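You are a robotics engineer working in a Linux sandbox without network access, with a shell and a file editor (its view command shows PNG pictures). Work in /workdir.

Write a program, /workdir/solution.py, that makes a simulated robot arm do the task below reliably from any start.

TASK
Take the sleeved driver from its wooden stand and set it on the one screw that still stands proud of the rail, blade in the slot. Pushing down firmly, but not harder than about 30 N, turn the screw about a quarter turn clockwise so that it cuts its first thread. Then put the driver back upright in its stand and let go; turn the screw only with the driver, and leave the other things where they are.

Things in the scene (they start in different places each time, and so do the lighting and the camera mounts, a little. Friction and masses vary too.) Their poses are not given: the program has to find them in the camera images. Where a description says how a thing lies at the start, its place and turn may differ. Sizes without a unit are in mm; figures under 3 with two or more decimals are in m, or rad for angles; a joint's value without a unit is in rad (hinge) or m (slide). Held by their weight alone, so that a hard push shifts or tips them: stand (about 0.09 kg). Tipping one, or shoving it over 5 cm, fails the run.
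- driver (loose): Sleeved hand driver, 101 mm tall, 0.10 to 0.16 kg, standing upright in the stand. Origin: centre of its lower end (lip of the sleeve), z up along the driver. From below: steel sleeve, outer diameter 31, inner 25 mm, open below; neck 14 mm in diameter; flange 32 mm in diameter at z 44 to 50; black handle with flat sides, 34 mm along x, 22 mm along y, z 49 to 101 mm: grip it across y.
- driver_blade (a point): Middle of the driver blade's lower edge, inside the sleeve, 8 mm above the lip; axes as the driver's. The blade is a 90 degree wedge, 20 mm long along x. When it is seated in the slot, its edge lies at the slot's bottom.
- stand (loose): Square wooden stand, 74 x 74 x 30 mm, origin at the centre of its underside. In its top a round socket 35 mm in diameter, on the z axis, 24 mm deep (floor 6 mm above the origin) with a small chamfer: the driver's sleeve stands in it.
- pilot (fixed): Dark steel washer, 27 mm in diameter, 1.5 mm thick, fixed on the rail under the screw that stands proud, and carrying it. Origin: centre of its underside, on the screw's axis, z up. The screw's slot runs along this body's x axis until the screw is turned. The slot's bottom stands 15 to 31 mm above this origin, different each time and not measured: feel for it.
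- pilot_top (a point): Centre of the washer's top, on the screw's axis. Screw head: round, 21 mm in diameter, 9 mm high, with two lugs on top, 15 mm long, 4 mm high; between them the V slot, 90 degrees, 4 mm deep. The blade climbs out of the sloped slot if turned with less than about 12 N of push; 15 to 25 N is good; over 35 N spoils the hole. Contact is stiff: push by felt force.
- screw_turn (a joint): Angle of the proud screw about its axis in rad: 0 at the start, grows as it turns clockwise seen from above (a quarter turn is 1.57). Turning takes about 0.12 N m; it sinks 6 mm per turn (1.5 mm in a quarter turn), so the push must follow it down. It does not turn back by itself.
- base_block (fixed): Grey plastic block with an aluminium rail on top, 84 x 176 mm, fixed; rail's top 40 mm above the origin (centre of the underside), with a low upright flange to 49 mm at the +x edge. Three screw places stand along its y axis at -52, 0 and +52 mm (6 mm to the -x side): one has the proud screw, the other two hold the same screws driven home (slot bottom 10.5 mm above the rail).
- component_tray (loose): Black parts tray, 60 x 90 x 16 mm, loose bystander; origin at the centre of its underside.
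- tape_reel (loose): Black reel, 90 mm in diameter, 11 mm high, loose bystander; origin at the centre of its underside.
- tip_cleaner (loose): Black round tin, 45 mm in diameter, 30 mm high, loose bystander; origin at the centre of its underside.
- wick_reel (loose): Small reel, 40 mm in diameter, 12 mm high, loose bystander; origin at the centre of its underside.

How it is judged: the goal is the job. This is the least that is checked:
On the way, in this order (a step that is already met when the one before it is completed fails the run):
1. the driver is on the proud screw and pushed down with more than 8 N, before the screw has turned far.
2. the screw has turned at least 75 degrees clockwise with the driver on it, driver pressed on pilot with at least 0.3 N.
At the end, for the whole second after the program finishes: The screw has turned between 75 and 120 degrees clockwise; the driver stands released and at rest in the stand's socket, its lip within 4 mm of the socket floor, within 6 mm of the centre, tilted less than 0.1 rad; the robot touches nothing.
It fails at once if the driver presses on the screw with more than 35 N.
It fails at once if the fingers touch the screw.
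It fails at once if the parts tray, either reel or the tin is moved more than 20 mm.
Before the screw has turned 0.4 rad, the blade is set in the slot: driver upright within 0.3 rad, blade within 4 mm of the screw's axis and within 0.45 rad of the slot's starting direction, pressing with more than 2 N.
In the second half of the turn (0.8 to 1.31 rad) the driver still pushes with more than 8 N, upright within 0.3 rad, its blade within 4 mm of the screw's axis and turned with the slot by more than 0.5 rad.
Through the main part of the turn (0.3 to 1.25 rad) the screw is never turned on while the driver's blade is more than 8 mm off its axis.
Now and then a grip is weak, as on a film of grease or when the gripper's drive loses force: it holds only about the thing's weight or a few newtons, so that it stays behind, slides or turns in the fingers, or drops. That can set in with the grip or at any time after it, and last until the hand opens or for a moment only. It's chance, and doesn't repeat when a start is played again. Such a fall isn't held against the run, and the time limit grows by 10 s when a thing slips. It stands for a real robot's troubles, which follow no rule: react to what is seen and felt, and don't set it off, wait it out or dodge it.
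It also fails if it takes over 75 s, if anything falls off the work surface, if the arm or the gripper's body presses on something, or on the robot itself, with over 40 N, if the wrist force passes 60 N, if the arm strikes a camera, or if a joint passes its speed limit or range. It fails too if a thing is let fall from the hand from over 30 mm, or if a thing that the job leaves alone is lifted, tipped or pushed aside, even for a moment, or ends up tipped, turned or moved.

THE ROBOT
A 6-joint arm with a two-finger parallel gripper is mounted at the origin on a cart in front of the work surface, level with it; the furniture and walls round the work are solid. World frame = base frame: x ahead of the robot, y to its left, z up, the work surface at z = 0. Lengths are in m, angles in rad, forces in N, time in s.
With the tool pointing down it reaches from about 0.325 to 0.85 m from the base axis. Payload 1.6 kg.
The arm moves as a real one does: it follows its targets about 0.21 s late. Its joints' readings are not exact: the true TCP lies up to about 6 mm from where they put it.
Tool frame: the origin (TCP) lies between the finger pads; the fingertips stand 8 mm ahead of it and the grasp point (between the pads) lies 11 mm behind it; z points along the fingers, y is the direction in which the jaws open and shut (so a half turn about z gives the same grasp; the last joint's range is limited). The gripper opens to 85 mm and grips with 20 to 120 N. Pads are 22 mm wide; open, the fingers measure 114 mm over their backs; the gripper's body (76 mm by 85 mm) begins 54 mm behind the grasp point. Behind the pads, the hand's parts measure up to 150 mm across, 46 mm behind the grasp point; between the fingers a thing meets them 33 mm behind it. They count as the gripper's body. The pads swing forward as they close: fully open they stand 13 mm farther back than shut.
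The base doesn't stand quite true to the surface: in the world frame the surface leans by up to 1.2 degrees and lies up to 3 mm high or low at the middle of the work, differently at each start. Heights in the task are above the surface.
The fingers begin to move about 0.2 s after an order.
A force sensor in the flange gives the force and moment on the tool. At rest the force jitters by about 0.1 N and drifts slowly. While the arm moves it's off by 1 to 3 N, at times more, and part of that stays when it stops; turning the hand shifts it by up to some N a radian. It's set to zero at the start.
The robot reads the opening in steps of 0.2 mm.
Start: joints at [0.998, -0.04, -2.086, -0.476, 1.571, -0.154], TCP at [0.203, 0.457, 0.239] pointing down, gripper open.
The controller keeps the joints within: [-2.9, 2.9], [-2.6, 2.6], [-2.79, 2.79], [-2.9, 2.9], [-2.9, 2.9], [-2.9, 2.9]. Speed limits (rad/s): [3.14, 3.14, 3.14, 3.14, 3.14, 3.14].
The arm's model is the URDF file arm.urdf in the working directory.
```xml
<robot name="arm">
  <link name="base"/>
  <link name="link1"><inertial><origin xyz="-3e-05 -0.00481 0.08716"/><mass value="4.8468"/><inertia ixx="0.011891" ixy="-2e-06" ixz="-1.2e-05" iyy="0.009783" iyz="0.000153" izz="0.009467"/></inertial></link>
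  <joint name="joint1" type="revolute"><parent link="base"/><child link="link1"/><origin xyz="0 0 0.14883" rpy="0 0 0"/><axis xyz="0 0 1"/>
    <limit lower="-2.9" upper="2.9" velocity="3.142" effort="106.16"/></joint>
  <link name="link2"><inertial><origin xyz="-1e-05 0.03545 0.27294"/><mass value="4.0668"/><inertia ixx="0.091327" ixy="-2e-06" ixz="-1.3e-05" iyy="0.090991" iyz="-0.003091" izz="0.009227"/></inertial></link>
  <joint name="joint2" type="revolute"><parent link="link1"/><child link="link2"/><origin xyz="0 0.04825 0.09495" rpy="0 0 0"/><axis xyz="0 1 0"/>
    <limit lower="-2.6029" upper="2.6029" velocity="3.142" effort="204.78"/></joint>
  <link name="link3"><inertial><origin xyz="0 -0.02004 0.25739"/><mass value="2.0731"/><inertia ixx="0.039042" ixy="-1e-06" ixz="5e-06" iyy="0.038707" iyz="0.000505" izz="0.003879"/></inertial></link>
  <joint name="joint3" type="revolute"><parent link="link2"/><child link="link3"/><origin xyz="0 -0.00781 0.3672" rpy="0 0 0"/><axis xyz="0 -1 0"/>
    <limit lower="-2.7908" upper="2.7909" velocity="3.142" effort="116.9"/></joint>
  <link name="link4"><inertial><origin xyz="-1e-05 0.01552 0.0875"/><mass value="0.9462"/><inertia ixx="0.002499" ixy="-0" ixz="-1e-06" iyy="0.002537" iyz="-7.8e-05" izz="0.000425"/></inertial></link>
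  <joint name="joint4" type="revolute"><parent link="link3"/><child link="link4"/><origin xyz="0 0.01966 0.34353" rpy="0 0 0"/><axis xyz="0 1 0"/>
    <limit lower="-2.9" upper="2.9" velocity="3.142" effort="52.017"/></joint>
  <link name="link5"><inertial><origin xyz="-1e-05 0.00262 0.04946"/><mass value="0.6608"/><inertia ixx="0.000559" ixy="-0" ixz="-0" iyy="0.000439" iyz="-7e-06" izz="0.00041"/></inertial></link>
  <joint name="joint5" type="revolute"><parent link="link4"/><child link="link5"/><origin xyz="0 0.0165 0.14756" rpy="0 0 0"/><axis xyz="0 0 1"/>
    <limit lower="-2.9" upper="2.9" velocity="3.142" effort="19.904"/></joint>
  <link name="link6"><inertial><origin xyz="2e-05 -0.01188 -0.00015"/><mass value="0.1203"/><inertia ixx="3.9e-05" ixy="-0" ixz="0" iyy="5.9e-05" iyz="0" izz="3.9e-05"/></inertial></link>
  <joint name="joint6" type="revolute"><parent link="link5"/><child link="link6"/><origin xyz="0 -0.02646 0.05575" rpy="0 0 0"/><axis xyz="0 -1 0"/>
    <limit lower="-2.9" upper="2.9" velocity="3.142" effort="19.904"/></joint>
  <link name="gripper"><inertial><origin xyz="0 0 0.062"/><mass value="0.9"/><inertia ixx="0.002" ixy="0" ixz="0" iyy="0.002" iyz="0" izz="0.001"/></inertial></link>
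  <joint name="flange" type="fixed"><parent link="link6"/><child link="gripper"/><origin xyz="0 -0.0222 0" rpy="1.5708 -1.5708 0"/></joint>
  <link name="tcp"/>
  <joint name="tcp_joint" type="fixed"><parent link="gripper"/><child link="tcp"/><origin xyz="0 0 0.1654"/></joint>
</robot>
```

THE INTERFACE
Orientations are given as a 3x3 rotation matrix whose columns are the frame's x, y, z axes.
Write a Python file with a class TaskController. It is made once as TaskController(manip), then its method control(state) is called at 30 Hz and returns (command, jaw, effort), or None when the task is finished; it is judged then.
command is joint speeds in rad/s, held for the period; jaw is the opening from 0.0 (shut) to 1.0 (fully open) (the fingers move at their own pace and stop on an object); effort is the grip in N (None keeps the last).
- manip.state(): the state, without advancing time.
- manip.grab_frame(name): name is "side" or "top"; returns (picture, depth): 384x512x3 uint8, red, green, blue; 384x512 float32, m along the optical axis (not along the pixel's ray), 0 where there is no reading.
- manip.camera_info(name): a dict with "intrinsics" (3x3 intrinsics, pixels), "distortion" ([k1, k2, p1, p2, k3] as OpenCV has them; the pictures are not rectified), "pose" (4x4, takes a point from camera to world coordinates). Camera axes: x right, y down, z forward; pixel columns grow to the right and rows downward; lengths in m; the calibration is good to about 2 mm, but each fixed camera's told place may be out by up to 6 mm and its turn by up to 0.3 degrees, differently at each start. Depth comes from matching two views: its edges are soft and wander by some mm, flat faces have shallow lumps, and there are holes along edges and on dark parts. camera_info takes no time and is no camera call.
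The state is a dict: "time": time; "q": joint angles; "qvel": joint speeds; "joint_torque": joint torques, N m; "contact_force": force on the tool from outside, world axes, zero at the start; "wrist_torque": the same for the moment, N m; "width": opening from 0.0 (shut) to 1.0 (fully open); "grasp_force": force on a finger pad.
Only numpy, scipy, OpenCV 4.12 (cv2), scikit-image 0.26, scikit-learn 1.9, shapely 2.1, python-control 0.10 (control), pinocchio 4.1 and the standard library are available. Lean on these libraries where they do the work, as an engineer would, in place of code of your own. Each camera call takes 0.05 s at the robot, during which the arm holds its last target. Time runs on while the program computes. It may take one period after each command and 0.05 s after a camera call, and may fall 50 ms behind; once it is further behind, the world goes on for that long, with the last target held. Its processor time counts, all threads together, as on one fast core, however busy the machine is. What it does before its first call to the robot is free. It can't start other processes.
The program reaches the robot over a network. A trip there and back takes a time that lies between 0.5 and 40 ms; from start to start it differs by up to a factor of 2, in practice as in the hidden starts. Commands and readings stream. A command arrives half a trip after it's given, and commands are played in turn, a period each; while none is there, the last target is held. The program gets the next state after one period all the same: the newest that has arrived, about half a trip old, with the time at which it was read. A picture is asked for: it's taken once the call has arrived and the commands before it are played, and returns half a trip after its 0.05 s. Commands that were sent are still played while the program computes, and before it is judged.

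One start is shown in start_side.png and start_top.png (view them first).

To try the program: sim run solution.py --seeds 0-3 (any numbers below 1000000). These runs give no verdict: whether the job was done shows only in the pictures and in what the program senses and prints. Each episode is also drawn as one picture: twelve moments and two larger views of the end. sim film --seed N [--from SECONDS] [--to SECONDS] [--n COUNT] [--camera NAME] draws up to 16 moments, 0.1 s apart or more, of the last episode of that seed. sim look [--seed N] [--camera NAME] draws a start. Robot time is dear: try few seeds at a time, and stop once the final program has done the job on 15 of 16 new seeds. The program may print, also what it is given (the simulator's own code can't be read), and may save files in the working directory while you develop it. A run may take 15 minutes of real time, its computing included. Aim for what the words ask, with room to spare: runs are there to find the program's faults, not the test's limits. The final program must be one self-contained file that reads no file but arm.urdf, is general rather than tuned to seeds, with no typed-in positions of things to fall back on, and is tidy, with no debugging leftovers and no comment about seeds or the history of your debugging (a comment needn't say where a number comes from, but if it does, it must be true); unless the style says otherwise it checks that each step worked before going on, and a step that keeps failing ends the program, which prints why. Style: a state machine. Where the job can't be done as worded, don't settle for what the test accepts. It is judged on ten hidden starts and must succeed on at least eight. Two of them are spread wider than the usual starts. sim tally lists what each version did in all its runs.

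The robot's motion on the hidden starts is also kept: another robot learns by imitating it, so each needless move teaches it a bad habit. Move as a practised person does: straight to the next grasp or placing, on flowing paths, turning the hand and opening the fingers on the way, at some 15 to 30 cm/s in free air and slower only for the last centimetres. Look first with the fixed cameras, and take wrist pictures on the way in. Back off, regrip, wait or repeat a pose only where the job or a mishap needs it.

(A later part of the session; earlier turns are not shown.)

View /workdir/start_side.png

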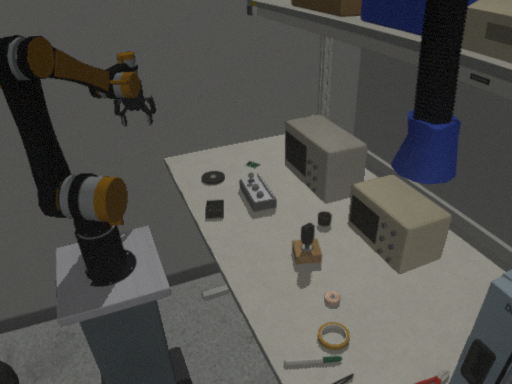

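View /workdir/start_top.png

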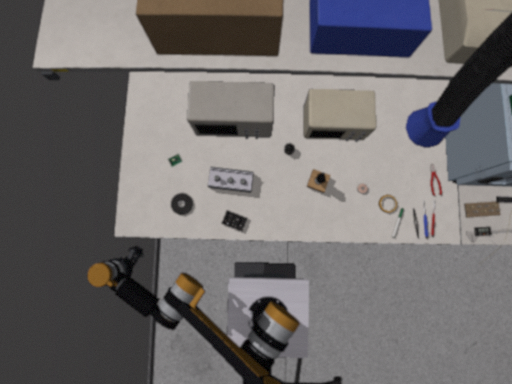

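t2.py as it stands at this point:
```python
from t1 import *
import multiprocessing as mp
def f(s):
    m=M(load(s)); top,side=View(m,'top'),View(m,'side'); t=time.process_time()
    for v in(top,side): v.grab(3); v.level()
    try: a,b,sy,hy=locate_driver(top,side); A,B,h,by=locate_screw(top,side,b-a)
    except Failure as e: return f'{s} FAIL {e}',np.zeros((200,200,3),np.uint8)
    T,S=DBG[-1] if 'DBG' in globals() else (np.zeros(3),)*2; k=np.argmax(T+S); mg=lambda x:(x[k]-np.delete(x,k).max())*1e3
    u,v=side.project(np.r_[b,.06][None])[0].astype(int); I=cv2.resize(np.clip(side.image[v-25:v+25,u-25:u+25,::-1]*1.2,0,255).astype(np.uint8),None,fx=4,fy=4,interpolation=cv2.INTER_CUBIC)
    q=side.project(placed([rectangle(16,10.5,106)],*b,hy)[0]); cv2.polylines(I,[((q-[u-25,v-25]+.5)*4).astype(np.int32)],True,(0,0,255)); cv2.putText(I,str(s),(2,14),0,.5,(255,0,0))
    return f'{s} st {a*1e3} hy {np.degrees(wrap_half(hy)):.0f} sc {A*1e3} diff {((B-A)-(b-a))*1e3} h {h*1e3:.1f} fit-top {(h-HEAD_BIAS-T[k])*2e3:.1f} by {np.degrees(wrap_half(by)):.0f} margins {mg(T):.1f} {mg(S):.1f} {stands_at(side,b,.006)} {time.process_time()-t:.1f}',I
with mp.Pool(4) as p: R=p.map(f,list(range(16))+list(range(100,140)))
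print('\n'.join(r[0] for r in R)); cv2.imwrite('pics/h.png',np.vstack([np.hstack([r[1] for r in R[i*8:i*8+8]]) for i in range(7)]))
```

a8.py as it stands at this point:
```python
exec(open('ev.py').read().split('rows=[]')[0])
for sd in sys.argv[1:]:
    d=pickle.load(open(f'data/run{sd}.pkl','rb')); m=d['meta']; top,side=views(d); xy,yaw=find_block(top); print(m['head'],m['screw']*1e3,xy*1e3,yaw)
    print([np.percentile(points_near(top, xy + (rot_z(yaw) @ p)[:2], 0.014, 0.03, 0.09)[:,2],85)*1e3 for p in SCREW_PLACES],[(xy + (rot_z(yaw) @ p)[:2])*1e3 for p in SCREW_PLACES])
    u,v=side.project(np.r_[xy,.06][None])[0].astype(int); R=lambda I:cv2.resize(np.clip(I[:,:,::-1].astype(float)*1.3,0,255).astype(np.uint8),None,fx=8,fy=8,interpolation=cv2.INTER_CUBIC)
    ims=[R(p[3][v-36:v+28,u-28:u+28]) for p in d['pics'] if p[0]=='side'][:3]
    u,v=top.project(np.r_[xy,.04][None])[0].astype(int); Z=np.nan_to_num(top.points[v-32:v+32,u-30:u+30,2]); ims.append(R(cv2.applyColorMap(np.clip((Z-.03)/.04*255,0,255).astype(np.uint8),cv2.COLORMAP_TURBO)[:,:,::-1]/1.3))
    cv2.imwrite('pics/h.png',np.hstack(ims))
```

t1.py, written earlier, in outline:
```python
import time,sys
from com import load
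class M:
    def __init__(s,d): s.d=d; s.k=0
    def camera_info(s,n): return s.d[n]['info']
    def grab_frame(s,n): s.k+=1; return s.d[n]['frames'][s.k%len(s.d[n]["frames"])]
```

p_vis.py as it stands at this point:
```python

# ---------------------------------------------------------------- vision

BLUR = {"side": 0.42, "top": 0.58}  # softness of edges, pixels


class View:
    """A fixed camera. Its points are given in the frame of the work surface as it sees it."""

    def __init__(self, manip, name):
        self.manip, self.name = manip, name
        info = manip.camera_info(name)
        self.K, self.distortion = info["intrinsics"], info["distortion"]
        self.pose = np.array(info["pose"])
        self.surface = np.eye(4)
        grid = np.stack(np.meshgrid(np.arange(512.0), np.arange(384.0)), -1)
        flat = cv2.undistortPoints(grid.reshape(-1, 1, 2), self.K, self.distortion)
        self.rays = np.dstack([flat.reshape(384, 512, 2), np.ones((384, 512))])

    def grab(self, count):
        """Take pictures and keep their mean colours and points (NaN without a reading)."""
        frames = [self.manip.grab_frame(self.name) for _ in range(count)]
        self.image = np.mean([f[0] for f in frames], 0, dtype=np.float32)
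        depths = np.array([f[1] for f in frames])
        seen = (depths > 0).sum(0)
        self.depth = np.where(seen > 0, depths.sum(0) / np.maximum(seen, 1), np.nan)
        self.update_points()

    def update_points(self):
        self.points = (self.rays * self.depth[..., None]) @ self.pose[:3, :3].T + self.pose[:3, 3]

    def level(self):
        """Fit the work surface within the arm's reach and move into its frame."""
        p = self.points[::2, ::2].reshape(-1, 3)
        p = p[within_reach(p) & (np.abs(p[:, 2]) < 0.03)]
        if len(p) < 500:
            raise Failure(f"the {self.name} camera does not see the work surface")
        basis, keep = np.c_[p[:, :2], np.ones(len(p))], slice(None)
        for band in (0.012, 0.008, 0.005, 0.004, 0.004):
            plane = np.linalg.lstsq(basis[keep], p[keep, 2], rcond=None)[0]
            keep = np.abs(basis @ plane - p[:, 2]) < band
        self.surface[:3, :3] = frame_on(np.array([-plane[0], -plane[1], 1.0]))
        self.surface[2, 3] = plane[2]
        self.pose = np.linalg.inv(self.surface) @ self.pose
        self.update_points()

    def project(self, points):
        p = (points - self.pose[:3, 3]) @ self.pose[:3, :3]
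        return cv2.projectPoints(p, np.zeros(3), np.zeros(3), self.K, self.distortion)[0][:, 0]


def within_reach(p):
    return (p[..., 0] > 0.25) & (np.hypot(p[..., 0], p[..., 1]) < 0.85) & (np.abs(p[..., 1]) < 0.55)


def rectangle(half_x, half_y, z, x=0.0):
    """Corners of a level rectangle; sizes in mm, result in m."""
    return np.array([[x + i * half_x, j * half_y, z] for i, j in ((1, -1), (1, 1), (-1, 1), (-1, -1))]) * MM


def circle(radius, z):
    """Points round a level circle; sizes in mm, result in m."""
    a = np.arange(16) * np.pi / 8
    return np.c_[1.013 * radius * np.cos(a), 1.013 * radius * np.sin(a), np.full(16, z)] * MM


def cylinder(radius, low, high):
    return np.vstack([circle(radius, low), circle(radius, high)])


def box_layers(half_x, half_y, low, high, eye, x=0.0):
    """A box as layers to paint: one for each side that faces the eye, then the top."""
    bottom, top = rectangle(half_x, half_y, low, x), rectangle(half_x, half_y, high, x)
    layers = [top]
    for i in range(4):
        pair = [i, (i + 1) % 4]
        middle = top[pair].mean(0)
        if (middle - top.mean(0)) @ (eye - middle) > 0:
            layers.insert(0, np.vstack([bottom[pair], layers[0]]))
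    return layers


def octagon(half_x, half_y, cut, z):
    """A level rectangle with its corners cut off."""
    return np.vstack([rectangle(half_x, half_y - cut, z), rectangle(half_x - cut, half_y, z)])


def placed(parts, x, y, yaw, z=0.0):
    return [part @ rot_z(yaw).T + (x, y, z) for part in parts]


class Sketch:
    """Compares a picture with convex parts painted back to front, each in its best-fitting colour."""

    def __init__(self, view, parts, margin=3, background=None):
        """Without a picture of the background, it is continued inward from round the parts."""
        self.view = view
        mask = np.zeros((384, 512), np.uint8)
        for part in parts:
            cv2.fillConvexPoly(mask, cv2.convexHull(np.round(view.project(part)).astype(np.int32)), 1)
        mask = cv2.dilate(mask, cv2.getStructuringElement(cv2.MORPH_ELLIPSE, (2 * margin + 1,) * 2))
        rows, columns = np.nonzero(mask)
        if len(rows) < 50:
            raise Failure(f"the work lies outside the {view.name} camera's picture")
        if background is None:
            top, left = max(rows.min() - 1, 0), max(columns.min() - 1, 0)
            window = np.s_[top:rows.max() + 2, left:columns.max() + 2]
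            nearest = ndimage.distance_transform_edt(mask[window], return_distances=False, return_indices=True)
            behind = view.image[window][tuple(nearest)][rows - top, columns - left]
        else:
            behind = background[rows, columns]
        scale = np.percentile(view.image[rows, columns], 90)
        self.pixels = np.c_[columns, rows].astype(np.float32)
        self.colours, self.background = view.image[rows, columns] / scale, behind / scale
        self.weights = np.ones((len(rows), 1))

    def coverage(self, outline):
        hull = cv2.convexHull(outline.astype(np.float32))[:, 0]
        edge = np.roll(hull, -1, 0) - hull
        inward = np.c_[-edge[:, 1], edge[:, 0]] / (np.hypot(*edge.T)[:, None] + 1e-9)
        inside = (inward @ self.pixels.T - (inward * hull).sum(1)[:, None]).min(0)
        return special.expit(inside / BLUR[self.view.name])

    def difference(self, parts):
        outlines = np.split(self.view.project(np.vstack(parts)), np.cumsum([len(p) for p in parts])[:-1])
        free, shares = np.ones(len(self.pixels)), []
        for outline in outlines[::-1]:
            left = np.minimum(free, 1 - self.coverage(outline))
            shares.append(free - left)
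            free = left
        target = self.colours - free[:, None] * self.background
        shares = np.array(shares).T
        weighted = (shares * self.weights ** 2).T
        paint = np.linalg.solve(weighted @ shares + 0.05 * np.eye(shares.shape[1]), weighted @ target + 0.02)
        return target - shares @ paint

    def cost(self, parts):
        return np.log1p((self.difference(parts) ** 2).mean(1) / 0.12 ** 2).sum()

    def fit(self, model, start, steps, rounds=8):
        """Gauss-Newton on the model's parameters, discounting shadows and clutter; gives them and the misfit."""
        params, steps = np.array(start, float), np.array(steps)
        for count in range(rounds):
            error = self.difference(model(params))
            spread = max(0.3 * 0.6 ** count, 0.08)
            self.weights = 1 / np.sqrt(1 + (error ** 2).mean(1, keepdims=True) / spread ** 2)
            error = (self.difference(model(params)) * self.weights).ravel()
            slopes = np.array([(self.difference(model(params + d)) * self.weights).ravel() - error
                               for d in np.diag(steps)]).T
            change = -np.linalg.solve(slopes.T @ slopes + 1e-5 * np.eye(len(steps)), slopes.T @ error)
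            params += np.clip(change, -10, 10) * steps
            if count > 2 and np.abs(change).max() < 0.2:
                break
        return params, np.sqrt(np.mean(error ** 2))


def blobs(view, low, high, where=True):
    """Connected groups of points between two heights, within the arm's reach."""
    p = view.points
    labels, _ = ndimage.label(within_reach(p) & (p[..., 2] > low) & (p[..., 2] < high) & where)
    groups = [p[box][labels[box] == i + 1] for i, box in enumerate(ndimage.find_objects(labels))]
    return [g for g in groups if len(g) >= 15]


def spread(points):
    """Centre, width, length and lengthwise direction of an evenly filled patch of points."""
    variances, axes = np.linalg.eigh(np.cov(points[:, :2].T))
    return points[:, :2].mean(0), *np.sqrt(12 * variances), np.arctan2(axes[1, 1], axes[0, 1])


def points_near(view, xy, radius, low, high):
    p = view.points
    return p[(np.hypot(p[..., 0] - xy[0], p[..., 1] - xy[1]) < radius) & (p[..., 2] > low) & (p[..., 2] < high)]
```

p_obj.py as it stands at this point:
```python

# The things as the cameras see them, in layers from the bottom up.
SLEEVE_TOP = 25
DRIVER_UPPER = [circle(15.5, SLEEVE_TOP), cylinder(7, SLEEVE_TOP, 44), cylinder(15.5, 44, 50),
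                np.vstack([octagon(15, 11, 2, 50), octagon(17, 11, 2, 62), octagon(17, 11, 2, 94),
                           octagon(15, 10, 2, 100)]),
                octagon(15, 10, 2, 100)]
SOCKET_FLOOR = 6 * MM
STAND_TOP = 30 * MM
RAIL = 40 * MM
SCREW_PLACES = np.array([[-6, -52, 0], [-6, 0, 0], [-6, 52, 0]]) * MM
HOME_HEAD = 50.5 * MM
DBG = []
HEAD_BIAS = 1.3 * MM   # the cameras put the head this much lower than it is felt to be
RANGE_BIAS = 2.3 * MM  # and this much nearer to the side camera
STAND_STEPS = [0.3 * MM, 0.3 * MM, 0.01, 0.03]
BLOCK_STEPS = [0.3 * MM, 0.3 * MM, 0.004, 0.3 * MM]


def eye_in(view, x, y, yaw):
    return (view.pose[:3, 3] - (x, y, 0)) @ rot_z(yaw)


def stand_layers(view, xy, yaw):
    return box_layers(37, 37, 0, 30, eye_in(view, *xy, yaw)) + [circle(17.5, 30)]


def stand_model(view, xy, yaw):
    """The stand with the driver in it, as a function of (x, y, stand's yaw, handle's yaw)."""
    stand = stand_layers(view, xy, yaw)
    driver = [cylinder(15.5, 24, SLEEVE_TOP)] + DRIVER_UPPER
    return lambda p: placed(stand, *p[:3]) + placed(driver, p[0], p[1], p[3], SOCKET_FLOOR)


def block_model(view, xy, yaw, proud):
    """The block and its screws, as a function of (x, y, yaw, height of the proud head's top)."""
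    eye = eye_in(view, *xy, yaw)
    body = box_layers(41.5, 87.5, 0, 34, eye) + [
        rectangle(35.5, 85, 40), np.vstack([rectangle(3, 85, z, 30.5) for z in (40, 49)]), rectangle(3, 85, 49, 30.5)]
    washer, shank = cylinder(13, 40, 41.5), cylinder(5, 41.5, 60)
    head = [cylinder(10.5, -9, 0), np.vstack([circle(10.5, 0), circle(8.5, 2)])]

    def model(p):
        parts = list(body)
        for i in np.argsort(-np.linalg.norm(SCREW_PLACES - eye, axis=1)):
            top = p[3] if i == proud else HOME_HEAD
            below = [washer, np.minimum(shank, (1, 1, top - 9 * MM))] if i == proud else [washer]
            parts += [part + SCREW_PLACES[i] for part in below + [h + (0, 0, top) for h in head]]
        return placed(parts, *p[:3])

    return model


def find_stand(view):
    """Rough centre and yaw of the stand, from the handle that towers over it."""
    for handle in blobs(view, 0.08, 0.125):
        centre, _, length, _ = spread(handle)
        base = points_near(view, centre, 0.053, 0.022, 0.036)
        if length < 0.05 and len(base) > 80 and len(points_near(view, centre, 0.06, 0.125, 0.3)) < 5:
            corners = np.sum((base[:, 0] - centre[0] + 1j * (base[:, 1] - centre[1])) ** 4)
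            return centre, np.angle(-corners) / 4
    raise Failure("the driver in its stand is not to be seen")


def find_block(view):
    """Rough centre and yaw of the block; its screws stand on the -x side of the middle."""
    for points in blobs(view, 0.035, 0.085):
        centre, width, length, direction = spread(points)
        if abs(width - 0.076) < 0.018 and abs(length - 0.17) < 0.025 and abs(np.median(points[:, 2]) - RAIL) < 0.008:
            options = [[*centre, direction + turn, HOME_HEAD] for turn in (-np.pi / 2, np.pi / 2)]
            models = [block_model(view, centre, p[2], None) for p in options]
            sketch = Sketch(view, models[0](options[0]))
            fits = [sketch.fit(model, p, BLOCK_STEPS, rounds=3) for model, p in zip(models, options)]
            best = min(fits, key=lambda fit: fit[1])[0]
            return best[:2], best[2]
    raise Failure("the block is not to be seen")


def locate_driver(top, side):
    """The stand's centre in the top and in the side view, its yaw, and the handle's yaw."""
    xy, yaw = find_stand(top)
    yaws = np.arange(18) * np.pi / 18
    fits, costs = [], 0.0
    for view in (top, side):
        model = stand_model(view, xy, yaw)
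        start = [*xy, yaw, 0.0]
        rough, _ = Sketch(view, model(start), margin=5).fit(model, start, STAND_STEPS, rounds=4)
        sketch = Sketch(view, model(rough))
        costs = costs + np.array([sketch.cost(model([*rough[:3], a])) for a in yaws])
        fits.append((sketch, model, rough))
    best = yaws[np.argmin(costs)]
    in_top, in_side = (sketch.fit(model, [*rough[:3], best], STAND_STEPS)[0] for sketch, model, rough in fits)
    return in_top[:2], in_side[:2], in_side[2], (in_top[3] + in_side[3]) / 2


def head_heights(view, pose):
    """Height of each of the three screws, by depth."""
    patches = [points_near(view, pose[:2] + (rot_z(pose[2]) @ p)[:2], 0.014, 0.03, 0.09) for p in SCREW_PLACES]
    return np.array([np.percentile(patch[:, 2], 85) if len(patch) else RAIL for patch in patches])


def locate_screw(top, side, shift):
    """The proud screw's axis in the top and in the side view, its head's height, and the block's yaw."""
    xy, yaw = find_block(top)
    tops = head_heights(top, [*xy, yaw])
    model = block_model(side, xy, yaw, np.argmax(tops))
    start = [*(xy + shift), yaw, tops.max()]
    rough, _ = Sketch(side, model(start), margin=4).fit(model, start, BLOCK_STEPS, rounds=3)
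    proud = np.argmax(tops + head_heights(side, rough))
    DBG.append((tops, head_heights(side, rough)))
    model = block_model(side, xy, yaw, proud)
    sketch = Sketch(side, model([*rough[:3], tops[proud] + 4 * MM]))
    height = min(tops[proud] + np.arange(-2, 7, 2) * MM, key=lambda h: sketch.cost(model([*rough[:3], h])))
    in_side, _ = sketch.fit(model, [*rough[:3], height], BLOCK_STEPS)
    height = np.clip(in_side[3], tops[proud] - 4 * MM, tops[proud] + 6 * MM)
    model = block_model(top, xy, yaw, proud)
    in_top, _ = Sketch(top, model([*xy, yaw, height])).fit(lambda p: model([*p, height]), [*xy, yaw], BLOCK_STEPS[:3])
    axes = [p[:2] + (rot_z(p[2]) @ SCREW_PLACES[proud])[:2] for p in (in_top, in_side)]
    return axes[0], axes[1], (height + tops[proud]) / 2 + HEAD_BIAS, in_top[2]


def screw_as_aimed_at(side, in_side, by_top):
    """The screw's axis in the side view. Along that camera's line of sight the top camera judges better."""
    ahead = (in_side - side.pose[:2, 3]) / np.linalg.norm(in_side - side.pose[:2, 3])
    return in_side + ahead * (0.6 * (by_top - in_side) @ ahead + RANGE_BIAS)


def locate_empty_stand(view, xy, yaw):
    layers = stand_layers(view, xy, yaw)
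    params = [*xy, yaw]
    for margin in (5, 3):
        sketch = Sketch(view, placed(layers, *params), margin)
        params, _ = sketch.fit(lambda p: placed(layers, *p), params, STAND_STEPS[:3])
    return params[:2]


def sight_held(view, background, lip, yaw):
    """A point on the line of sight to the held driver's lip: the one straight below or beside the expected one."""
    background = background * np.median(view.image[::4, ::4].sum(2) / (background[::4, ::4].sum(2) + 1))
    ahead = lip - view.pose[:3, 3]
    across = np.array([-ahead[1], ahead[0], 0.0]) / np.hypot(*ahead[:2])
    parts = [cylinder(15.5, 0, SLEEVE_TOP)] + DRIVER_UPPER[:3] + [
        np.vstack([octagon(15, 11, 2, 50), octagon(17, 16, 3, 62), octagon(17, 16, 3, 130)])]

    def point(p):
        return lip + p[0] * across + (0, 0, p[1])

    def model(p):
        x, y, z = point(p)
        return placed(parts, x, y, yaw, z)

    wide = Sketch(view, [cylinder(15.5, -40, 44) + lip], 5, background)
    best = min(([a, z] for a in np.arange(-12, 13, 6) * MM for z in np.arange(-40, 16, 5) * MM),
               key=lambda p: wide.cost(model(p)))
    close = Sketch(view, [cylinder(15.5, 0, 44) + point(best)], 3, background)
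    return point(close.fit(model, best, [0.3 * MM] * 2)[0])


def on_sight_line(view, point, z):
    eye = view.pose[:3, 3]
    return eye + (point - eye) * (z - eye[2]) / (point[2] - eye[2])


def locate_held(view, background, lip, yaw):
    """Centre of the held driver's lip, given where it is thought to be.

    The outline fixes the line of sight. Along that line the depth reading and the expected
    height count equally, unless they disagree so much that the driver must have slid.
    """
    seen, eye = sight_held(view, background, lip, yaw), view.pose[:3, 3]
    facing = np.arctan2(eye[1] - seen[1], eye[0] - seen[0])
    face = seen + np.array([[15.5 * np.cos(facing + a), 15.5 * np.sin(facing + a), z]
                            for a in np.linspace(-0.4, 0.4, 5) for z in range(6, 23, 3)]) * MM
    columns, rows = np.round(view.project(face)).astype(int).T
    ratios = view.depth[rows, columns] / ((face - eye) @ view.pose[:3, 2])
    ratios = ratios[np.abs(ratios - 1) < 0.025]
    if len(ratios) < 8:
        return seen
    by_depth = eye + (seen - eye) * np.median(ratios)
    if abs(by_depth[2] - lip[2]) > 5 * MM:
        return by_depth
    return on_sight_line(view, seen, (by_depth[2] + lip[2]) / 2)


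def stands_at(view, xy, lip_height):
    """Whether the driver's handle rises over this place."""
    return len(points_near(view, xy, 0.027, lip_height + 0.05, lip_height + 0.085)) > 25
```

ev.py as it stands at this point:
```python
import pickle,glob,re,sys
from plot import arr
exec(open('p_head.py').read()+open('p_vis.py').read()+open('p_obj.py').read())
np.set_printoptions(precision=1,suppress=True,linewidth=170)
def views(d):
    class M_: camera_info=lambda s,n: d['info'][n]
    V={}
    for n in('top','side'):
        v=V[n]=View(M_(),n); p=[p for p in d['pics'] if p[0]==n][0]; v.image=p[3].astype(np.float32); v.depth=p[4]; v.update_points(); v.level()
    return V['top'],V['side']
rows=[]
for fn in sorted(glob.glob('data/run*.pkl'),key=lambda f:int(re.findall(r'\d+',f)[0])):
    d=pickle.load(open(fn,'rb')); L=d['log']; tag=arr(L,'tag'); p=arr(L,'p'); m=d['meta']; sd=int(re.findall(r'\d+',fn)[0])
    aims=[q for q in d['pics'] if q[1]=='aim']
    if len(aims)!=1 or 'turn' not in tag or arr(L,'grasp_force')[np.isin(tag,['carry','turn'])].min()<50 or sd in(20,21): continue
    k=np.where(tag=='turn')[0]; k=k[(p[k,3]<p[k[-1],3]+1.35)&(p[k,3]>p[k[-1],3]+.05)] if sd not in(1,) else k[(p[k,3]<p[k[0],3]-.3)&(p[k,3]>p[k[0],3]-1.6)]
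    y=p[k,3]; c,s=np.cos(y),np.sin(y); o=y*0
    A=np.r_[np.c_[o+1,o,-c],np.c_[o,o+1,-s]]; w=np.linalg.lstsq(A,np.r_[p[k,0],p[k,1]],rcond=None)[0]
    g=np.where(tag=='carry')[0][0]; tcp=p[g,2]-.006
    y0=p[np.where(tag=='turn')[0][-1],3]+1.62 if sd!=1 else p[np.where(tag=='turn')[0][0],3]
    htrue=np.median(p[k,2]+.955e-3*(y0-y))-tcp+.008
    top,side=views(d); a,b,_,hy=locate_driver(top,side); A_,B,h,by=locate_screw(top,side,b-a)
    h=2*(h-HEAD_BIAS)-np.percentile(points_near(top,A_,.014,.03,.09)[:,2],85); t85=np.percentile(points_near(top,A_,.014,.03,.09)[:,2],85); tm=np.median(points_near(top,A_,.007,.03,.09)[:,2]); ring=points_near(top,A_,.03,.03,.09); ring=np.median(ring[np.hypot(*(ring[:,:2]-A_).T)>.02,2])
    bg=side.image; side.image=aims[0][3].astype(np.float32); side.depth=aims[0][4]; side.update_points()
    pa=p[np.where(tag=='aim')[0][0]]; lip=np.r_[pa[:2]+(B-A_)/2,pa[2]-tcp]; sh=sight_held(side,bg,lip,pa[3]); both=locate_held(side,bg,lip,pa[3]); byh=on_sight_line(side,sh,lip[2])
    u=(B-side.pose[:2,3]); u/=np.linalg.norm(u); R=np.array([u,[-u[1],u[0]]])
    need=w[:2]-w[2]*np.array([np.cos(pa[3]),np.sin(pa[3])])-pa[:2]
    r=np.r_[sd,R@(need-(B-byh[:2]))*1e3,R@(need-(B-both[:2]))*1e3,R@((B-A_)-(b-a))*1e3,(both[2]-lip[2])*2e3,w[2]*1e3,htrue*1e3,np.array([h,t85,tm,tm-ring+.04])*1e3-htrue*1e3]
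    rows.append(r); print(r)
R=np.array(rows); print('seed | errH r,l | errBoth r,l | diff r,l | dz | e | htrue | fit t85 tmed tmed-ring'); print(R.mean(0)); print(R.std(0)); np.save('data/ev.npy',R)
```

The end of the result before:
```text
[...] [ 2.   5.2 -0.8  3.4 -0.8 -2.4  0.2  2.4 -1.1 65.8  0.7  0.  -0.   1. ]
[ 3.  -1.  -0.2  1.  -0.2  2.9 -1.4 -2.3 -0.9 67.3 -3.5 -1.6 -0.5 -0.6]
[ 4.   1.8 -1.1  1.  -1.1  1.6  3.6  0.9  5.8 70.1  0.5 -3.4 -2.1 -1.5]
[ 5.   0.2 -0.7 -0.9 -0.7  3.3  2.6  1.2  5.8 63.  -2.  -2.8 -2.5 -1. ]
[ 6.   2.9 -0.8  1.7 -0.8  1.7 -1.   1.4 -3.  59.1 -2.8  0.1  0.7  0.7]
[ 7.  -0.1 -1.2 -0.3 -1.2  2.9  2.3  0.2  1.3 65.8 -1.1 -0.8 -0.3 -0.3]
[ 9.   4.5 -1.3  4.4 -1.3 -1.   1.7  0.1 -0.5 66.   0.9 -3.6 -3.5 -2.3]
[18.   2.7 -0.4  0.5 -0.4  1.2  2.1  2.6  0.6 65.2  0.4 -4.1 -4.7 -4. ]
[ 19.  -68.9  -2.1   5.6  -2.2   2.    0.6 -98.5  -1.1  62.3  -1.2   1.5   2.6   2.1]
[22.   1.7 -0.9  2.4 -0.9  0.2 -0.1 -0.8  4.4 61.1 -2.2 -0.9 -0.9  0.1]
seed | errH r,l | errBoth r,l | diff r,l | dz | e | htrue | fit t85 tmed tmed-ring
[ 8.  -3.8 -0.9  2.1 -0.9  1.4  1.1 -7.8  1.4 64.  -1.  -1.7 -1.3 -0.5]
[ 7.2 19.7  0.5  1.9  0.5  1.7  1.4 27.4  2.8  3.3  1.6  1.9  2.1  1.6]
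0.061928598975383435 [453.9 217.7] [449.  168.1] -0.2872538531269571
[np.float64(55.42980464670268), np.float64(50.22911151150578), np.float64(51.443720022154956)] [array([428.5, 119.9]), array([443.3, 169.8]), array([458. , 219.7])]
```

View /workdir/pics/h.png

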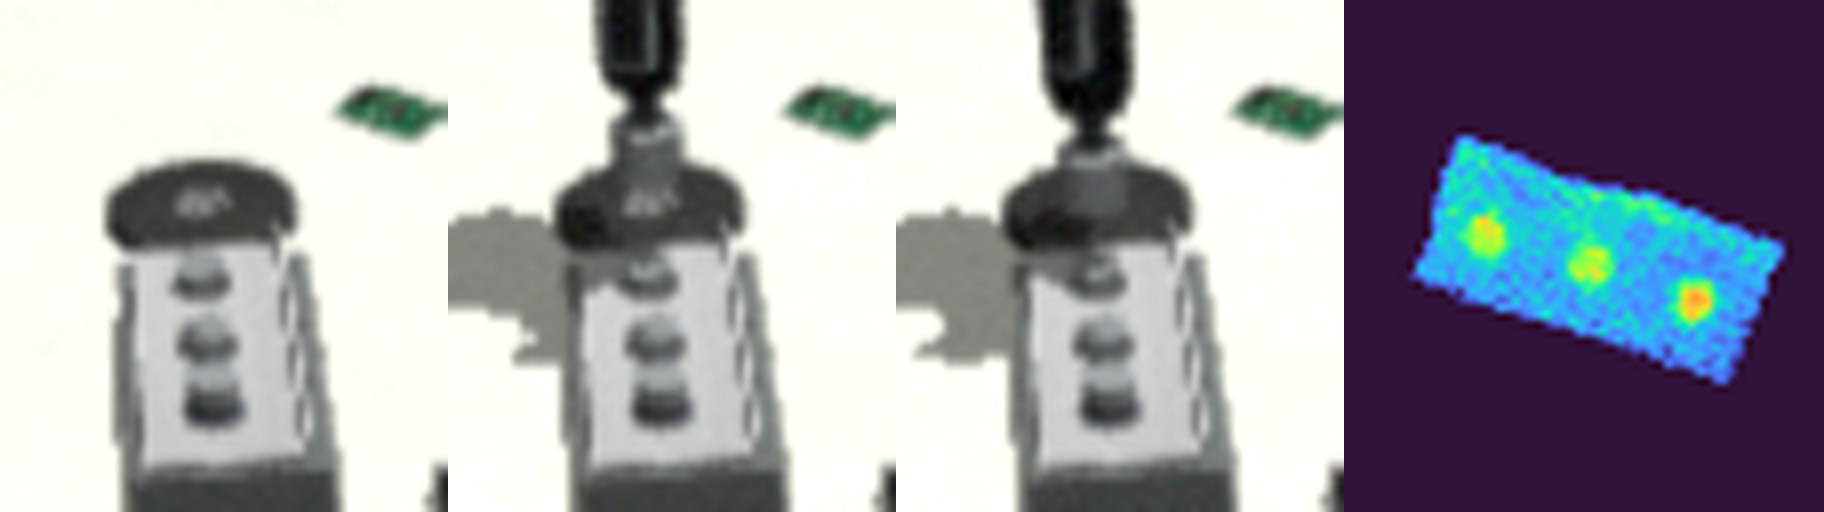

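```bash
cd /workdir; export OMP_NUM_THREADS=1; python3 t2.py >/dev/null; cp pics/h.png pics/yaws.png; python3 a8.py 19
```

View /workdir/pics/yaws.png

View /workdir/pics/h.png

```text
0.06252193355455991 [433.  64.] [439.9  64.4] -0.30467884329132977
[np.float64(51.99545036570184), np.float64(63.78977974472777), np.float64(49.019149380398545)] [array([418.6,  16.6]), array([434.2,  66.2]), array([449.8, 115.8])]
```

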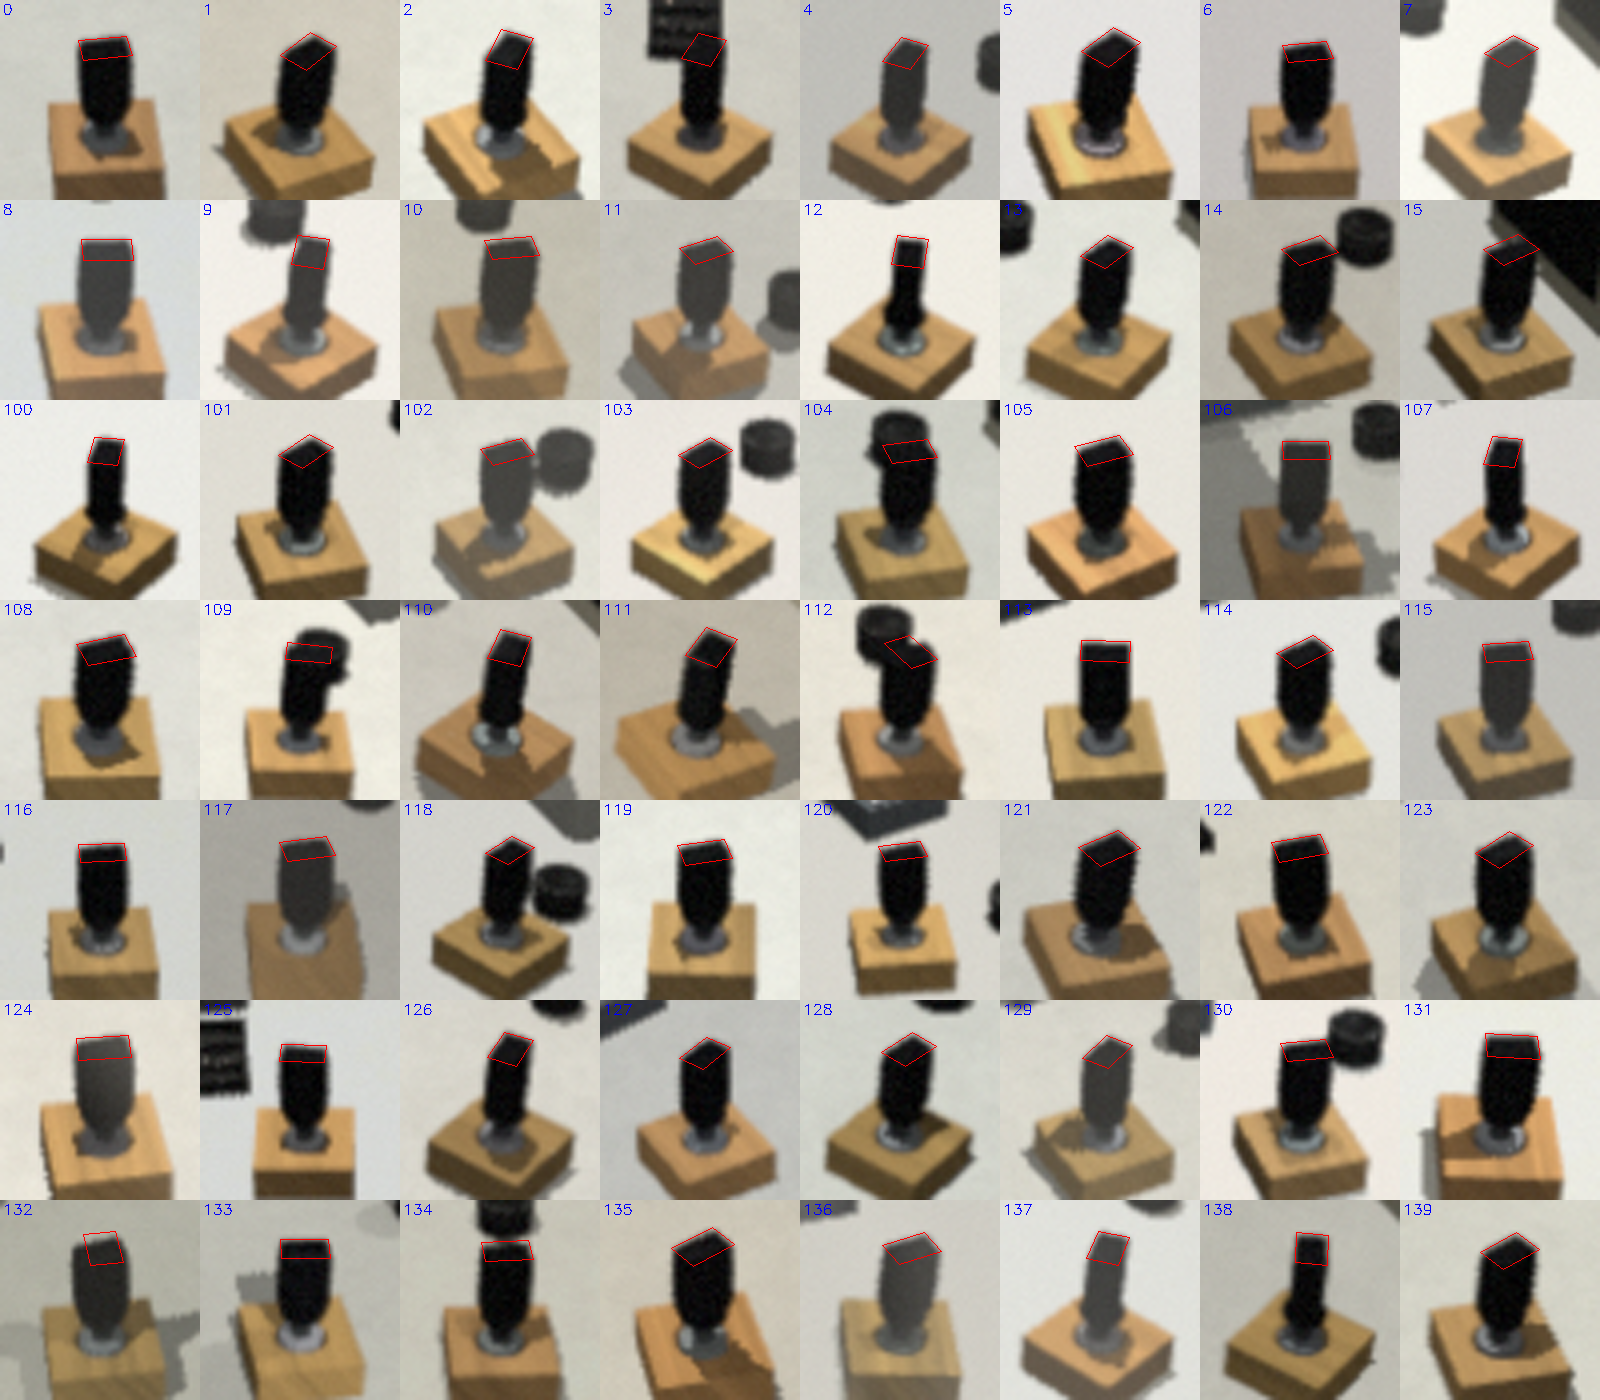

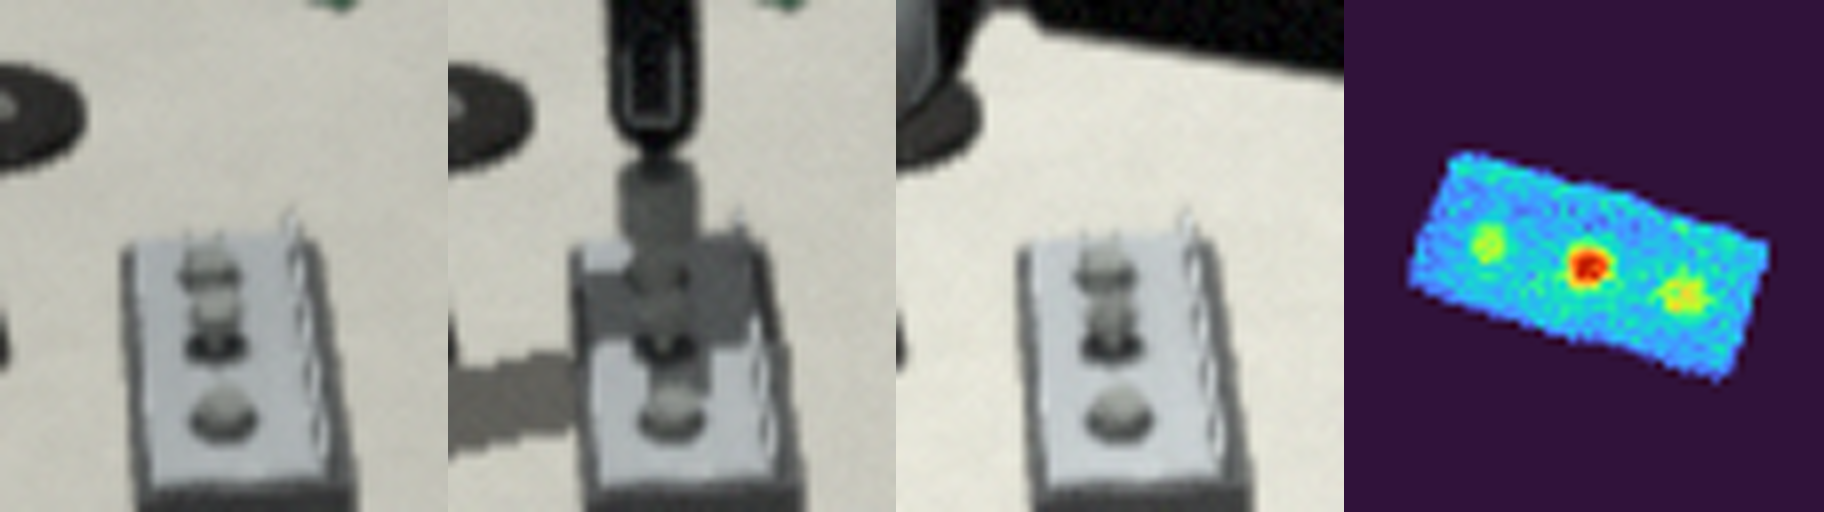

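```bash
cd /workdir; python3 - <<'E'
def sub(s,a,b):
    assert a in s, a
    return s.replace(a,b)
def cut(s,a,b,new):
    i=s.index(a); j=s.index(b,i); return s[:i]+new+s[j:]
s=open('p_vis.py').read()
s=sub(s,'"""Without a picture of the background, it is continued inward from round the parts."""','"""What lies behind the parts is continued inward from round them, or, given an\n        earlier picture of the background, only the change in its lighting is."""')
s=cut(s,"        if background is None:\n            top,","        scale =",'''        top, left = max(rows.min() - 1, 0), max(columns.min() - 1, 0)
        window = np.s_[top:rows.max() + 2, left:columns.max() + 2]
        nearest = ndimage.distance_transform_edt(mask[window], return_distances=False, return_indices=True)
        outside = nearest[0, rows - top, columns - left] + top, nearest[1, rows - top, columns - left] + left
        behind = view.image[outside]
        if background is not None:
            lighting = (behind.sum(1) + 30) / (background[outside].sum(1) + 30)
            behind = background[rows, columns] * np.clip(lighting, 0.3, 1.4)[:, None]
''')
open('p_vis.py','w').write(s)
s=open('p_obj.py').read()
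s=cut(s,"def sight_held(","def stands_at(",'''def locate_held(view, background, lip, yaw, floor):
    """Centre of the held driver's lip, given where it is thought to be; None if it is not near there.

    The outline fixes the line of sight. Along that line the depth reading and the expected
    height count equally, unless they disagree so much that the driver must have slid.
    """
    eye = view.pose[:3, 3]
    ahead = np.r_[(lip - eye)[:2], 0.0] / np.linalg.norm((lip - eye)[:2])
    across = np.cross((0, 0, 1), ahead)
    front = points_near(view, lip, 0.034, floor, lip[2] + 0.035) - lip
    front = front[front @ ahead < 3 * MM]
    if len(front) < 30:
        return None
    bottom = np.percentile(front[:, 2], 5)
    sleeve = front[front[:, 2] < bottom + 0.02]
    guess = np.array([np.median(sleeve @ across), bottom + (np.median(sleeve @ ahead) + 0.013) / 2])
    parts = [cylinder(15.5, 0, SLEEVE_TOP)] + DRIVER_UPPER[:3] + [
        np.vstack([octagon(15, 11, 2, 50), octagon(17, 16, 3, 62), octagon(17, 16, 3, 130)])]

    def point(p):
        return lip + p[0] * across + (0, 0, p[1])

    def model(p):
        x, y, z = point(p)
        return placed(parts, x, y, yaw, z)

    wide = Sketch(view, [cylinder(15.5, -8, 50) + point(guess)], 3, background)
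    best = min((guess + (a, z) for a in (-3 * MM, 0, 3 * MM) for z in np.arange(-12, 13, 3) * MM),
               key=lambda p: wide.cost(model(p)))
    close = Sketch(view, [cylinder(15.5, 0, 44) + point(best)], 3, background)
    seen = point(close.fit(model, best, [0.3 * MM] * 2)[0])
    face = seen + np.array([15.5 * (np.sin(a) * across - np.cos(a) * ahead) + (0, 0, z)
                            for a in np.linspace(-0.4, 0.4, 5) for z in range(6, 23, 3)]) * MM
    columns, rows = np.round(view.project(face)).astype(int).T
    ratios = view.depth[rows, columns] / ((face - eye) @ view.pose[:3, 2])
    ratios = ratios[np.abs(ratios - 1) < 0.025]
    if len(ratios) < 8:
        return None
    by_depth = eye + (seen - eye) * np.median(ratios)
    if abs(by_depth[2] - lip[2]) > 5 * MM:
        return by_depth
    return (by_depth + eye + (seen - eye) * (lip[2] - eye[2]) / (seen[2] - eye[2])) / 2


''')
s=sub(s,"    best = yaws[np.argmin(costs)]\n","    best = yaws[np.argmin(costs)]\n    DB2.append((best, [f[2][3] for f in fits], spread(points_near(top, xy, 0.03, 0.09, 0.12))[3], costs))\n")
s=sub(s,"    return in_top[:2], in_side[:2], in_side[2]","    DB2.append((in_top[3], in_side[3], in_side[2]))\n    return in_top[:2], in_side[:2], in_side[2]").replace("DBG = []","DBG = []\nDB2 = []")
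open('p_obj.py','w').write(s)
s=open('ev.py').read()
s=sub(s,"sh=sight_held(side,bg,lip,pa[3]); both=locate_held(side,bg,lip,pa[3]); byh=on_sight_line(side,sh,lip[2])","both=locate_held(side,bg,lip,pa[3],h+.008); eye=side.pose[:3,3]; byh=eye+(both-eye)*(lip[2]-eye[2])/(both[2]-eye[2]); J=np.array([locate_held(side,bg,lip+[x,y,z],pa[3],h+.008) for x,y,z in((.008,0,0),(0,.008,0),(-.006,-.008,0),(0,0,.02))]); print('      jitter',((J-both)*1e3).ravel())")
s=s.replace("or sd in(20,21)","or sd in(21,)")
open('ev.py','w').write(s)
E
cat > t3.py <<'E'
from t1 import *
import multiprocessing as mp
np.set_printoptions(precision=0)
def f(s):
    m=M(load(s)); top,side=View(m,'top'),View(m,'side')
    for v in(top,side): v.grab(3); v.level()
    locate_driver(top,side); (b,r,p,c),(t,sd,st)=DB2[-2:]; D=lambda x:np.degrees(wrap_half(np.array(x)))
    return f'{s} grid {D(b):.0f} rough {D(r)} pca {D(p):.0f} fits {D([t,sd])} stand {D(st):.0f} '+(str(c-c.min()) if abs(D(b-p))>20 else '')
with mp.Pool(4) as p: print('\n'.join(p.map(f,list(range(16))+list(range(100,140)))))
E
export OMP_NUM_THREADS=1; python3 t3.py; python3 ev.py
```

```text
0 grid -20 rough [-16. -17.] pca -15 fits [-16. -19.] stand -21 
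1 grid 40 rough [  9. -13.] pca -5 fits [22. 21.] stand -0 [ 69.  53.  37.  15.   0.  16.  51.  92. 129. 153. 171. 183. 179. 151. 109.  57.  63.  70.]
2 grid 40 rough [25. 33.] pca 33 fits [42. 39.] stand 1 
3 grid 50 rough [  8. -22.] pca 36 fits [42. 48.] stand 27 
4 grid 40 rough [ 9. 40.] pca 39 fits [40. 40.] stand 26 
5 grid 20 rough [16. 21.] pca 19 fits [19. 22.] stand -13 
6 grid -20 rough [-11. -10.] pca -23 fits [-12. -17.] stand -22 
7 grid 20 rough [12. 20.] pca 2 fits [20. 20.] stand 6 
8 grid -30 rough [-24.  -6.] pca -38 fits [-29. -25.] stand -20 
9 grid 60 rough [-2. 17.] pca 36 fits [42. 67.] stand 17 [253. 226. 177. 104.  40.   7.   0.  36.  84. 147. 207. 254. 280. 273. 228. 191. 230. 254.]
10 grid -10 rough [-10. -15.] pca -24 fits [-11. -16.] stand -11 
11 grid 0 rough [6. 4.] pca 10 fits [7. 6.] stand 2 
12 grid 60 rough [17. 29.] pca 53 fits [52. 58.] stand 26 
13 grid 30 rough [17. 24.] pca 13 fits [21. 26.] stand 28 
14 grid 10 rough [3. 8.] pca -8 fits [ 4. 11.] stand 3 
15 grid 10 rough [-1. 16.] pca -3 fits [-1. 15.] stand -2 
100 grid 60 rough [ 6. 14.] pca 52 fits [56. 57.] stand 28 
101 grid 20 rough [16. 22.] pca 17 fits [25. 26.] stand -7 
102 grid 0 rough [ 5. -3.] pca -7 fits [ 5. -3.] stand 6 
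103 grid 20 rough [14. 20.] pca 14 fits [15. 20.] stand 20 
104 grid -10 rough [-10. -14.] pca -7 fits [-10. -16.] stand -13 
105 grid -10 rough [  4. -10.] pca -1 fits [  4. -10.] stand 5 
106 grid -20 rough [-14.  -6.] pca -22 fits [-19. -27.] stand -13 
107 grid 60 rough [  1. -15.] pca 58 fits [50. 59.] stand 25 
108 grid -10 rough [-8.  3.] pca -15 fits [-9. -7.] stand -23 
109 grid -30 rough [-25.  23.] pca -28 fits [-30. -32.] stand -23 
110 grid 50 rough [15. 22.] pca 37 fits [46. 42.] stand 20 
111 grid 40 rough [22. 36.] pca 13 fits [30. 37.] stand 1 [349. 271. 165.  34.   0. 157. 132. 116. 236. 340. 425. 486. 491. 434. 330. 335. 375. 387.]
112 grid -70 rough [ 12. -10.] pca -10 fits [ 88. -75.] stand -16 [ 12.  24.  31.  45. 101. 179. 217. 153.  84.  23.   8.   0.  17.  40.  58.  44.  13.   2.]
113 grid -30 rough [-23. -23.] pca -22 fits [-27. -26.] stand -18 
114 grid 20 rough [ 7. 15.] pca 0 fits [ 9. 18.] stand -4 
115 grid -20 rough [-19.  -4.] pca -13 fits [-21. -19.] stand -5 
116 grid -20 rough [-16.  -9.] pca -18 fits [-16. -19.] stand -17 
117 grid -10 rough [-13.  -2.] pca -19 fits [-14.  -9.] stand -20 
118 grid 40 rough [20.  6.] pca 12 fits [24. 25.] stand 21 [125.  90.  54.  22.   0.  64. 132.  89.  92. 146. 185. 208. 213. 192. 151. 111. 137. 148.]
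119 grid -10 rough [-5. -6.] pca -5 fits [ -6. -11.] stand -24 
120 grid -10 rough [-6. 12.] pca -16 fits [ -9. -16.] stand -19 
121 grid 10 rough [ 3. 12.] pca -0 fits [ 4. 14.] stand -10 
122 grid -20 rough [-8.  5.] pca -25 fits [ -8. -14.] stand -10 
123 grid 20 rough [10. -3.] pca 8 fits [23. 20.] stand -0 
124 grid -30 rough [-7. -8.] pca -27 fits [ -9. -30.] stand -14 
125 grid -20 rough [-13. -16.] pca -36 fits [-31. -20.] stand -24 
126 grid 40 rough [19. 40.] pca 41 fits [36. 43.] stand 27 
127 grid 30 rough [25. 22.] pca 21 fits [27. 33.] stand 6 
128 grid 20 rough [16. 25.] pca 16 fits [16. 26.] stand 26 
129 grid 30 rough [15. 30.] pca 38 fits [35. 31.] stand 5 
130 grid -20 rough [ -3. -14.] pca -10 fits [ -3. -21.] stand -4 
131 grid -30 rough [-22.  -3.] pca -30 fits [-29. -29.] stand -28 
132 grid 70 rough [ 2. -9.] pca 7 fits [ 57. -86.] stand -13 [22. 35. 44. 53. 44. 27.  6.  0.  5. 16. 24. 35. 52. 59. 49. 23. 18. 19.]
133 grid -20 rough [-20.  -4.] pca -11 fits [-22. -22.] stand -12 
134 grid -20 rough [-18.  16.] pca -25 fits [-19. -24.] stand -23 
135 grid 10 rough [12. 10.] pca 8 fits [12. 18.] stand -11 
136 grid 0 rough [2. 7.] pca 0 fits [2. 5.] stand -22 
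137 grid 50 rough [19. 43.] pca 58 fits [45. 50.] stand 23 
138 grid 60 rough [27. 28.] pca 47 fits [59. 55.] stand 26 
139 grid 20 rough [ 7. 16.] pca 11 fits [ 9. 19.] stand -12 
      jitter [ 0.  -0.   0.   0.   0.   0.1  0.   0.1 -0.1  0.   0.1  0.1]
[ 0.   4.4 -0.8  4.4 -0.8  0.9  1.6 -0.   1.8 63.7  1.2 -4.9 -4.2 -1.6]
      jitter [ 0.   0.   0.   0.1 -0.   0.1 -0.   0.  -0.1 -0.  -0.1 -0.1]
[ 1.   1.8 -0.5  1.7 -0.5  3.6  1.2  0.1  3.9 58.2 -2.2 -0.   0.3  1. ]
      jitter [ 0.   0.1 -0.1  0.   0.  -0.1 -0.   0.1 -0.2 -1.  -2.2  1.6]
[ 2.   5.7 -0.8  3.5 -0.8 -2.4  0.2  2.9 -1.1 65.8  0.7  0.  -0.   1. ]
      jitter [-0.  -0.1  0.1 -0.  -0.1  0.2  0.1  0.1  0.1  0.5  1.6 -0.9]
[ 3.  -0.8  0.   1.1  0.   2.9 -1.4 -2.2 -0.9 67.3 -3.5 -1.6 -0.5 -0.6]
      jitter [ 0.2  0.2  0.   0.3  0.3  0.1  0.1  0.3 -0.1 -0.3 -0.9  0.7]
[ 4.   2.2 -1.1  1.  -1.1  1.6  3.6  1.3  5.8 70.1  0.5 -3.4 -2.1 -1.5]
      jitter [ 0.  -0.1  0.  -0.1 -0.2  0.1 -0.  -0.1 -0.1 -0.5 -1.2  0.7]
[ 5.   0.8 -0.8 -0.5 -0.8  3.3  2.6  1.5  5.8 63.  -2.  -2.8 -2.5 -1. ]
      jitter [ 0.   0.1  0.1  0.1  0.2  0.1 -0.   0.2 -0.  -0.4 -1.1  0.9]
[ 6.   3.2 -0.9  1.9 -0.9  1.7 -1.   1.5 -3.  59.1 -2.8  0.1  0.7  0.7]
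      jitter [ 0.1  0.2  0.4  0.2  0.3  0.4  0.  -0.   0.3 -0.3 -0.6  0.4]
[ 7.   0.4 -1.3  0.1 -1.3  2.9  2.3  0.3  1.3 65.8 -1.1 -0.8 -0.3 -0.3]
      jitter [-0.1 -0.   0.   0.1  0.3 -0.2 -0.  -0.  -0.1 -0.3 -0.6  0.3]
[ 9.   4.9 -1.4  4.3 -1.4 -1.   1.7  0.7 -0.5 66.   0.9 -3.6 -3.5 -2.3]
      jitter [-0.2 -0.3  0.3 -0.1 -0.4  0.3 -0.2 -0.3  0.2 -1.  -2.   1.3]
[18.   3.1 -0.4  0.9 -0.4  1.2  2.1  2.6  0.6 65.2  0.4 -4.1 -4.7 -4. ]
      jitter [ 0.   0.1  0.1 -0.   0.1  0.2 -0.   0.  -0.1 -0.  -0.   0.1]
[19.  -0.7 -1.3 -0.8 -1.3  2.   0.6  0.1 -1.1 62.3 -1.2  1.5  2.6  2.1]
      jitter [ 0.1  0.   0.1  0.2  0.1  0.2 -0.3  0.3 -0.1  0.7  1.1 -0.8]
[20.   0.2 -3.9  1.5 -3.9 -1.6 -1.1 -1.6  0.  55.5 -1.2 -1.2 -1.5 -0.9]
      jitter [ 0.   0.   0.  -0.  -0.   0.   0.1  0.1 -0.   0.2  0.5 -0.3]
[22.   2.3 -1.   2.8 -1.   0.2 -0.1 -0.6  4.4 61.1 -2.2 -0.9 -0.9  0.1]
seed | errH r,l | errBoth r,l | diff r,l | dz | e | htrue | fit t85 tmed tmed-ring
[ 8.9  2.1 -1.1  1.7 -1.1  1.2  1.   0.5  1.3 63.3 -1.  -1.7 -1.3 -0.6]
[7.6 2.  0.9 1.6 0.9 1.8 1.5 1.4 2.7 3.9 1.5 1.9 2.  1.5]
```

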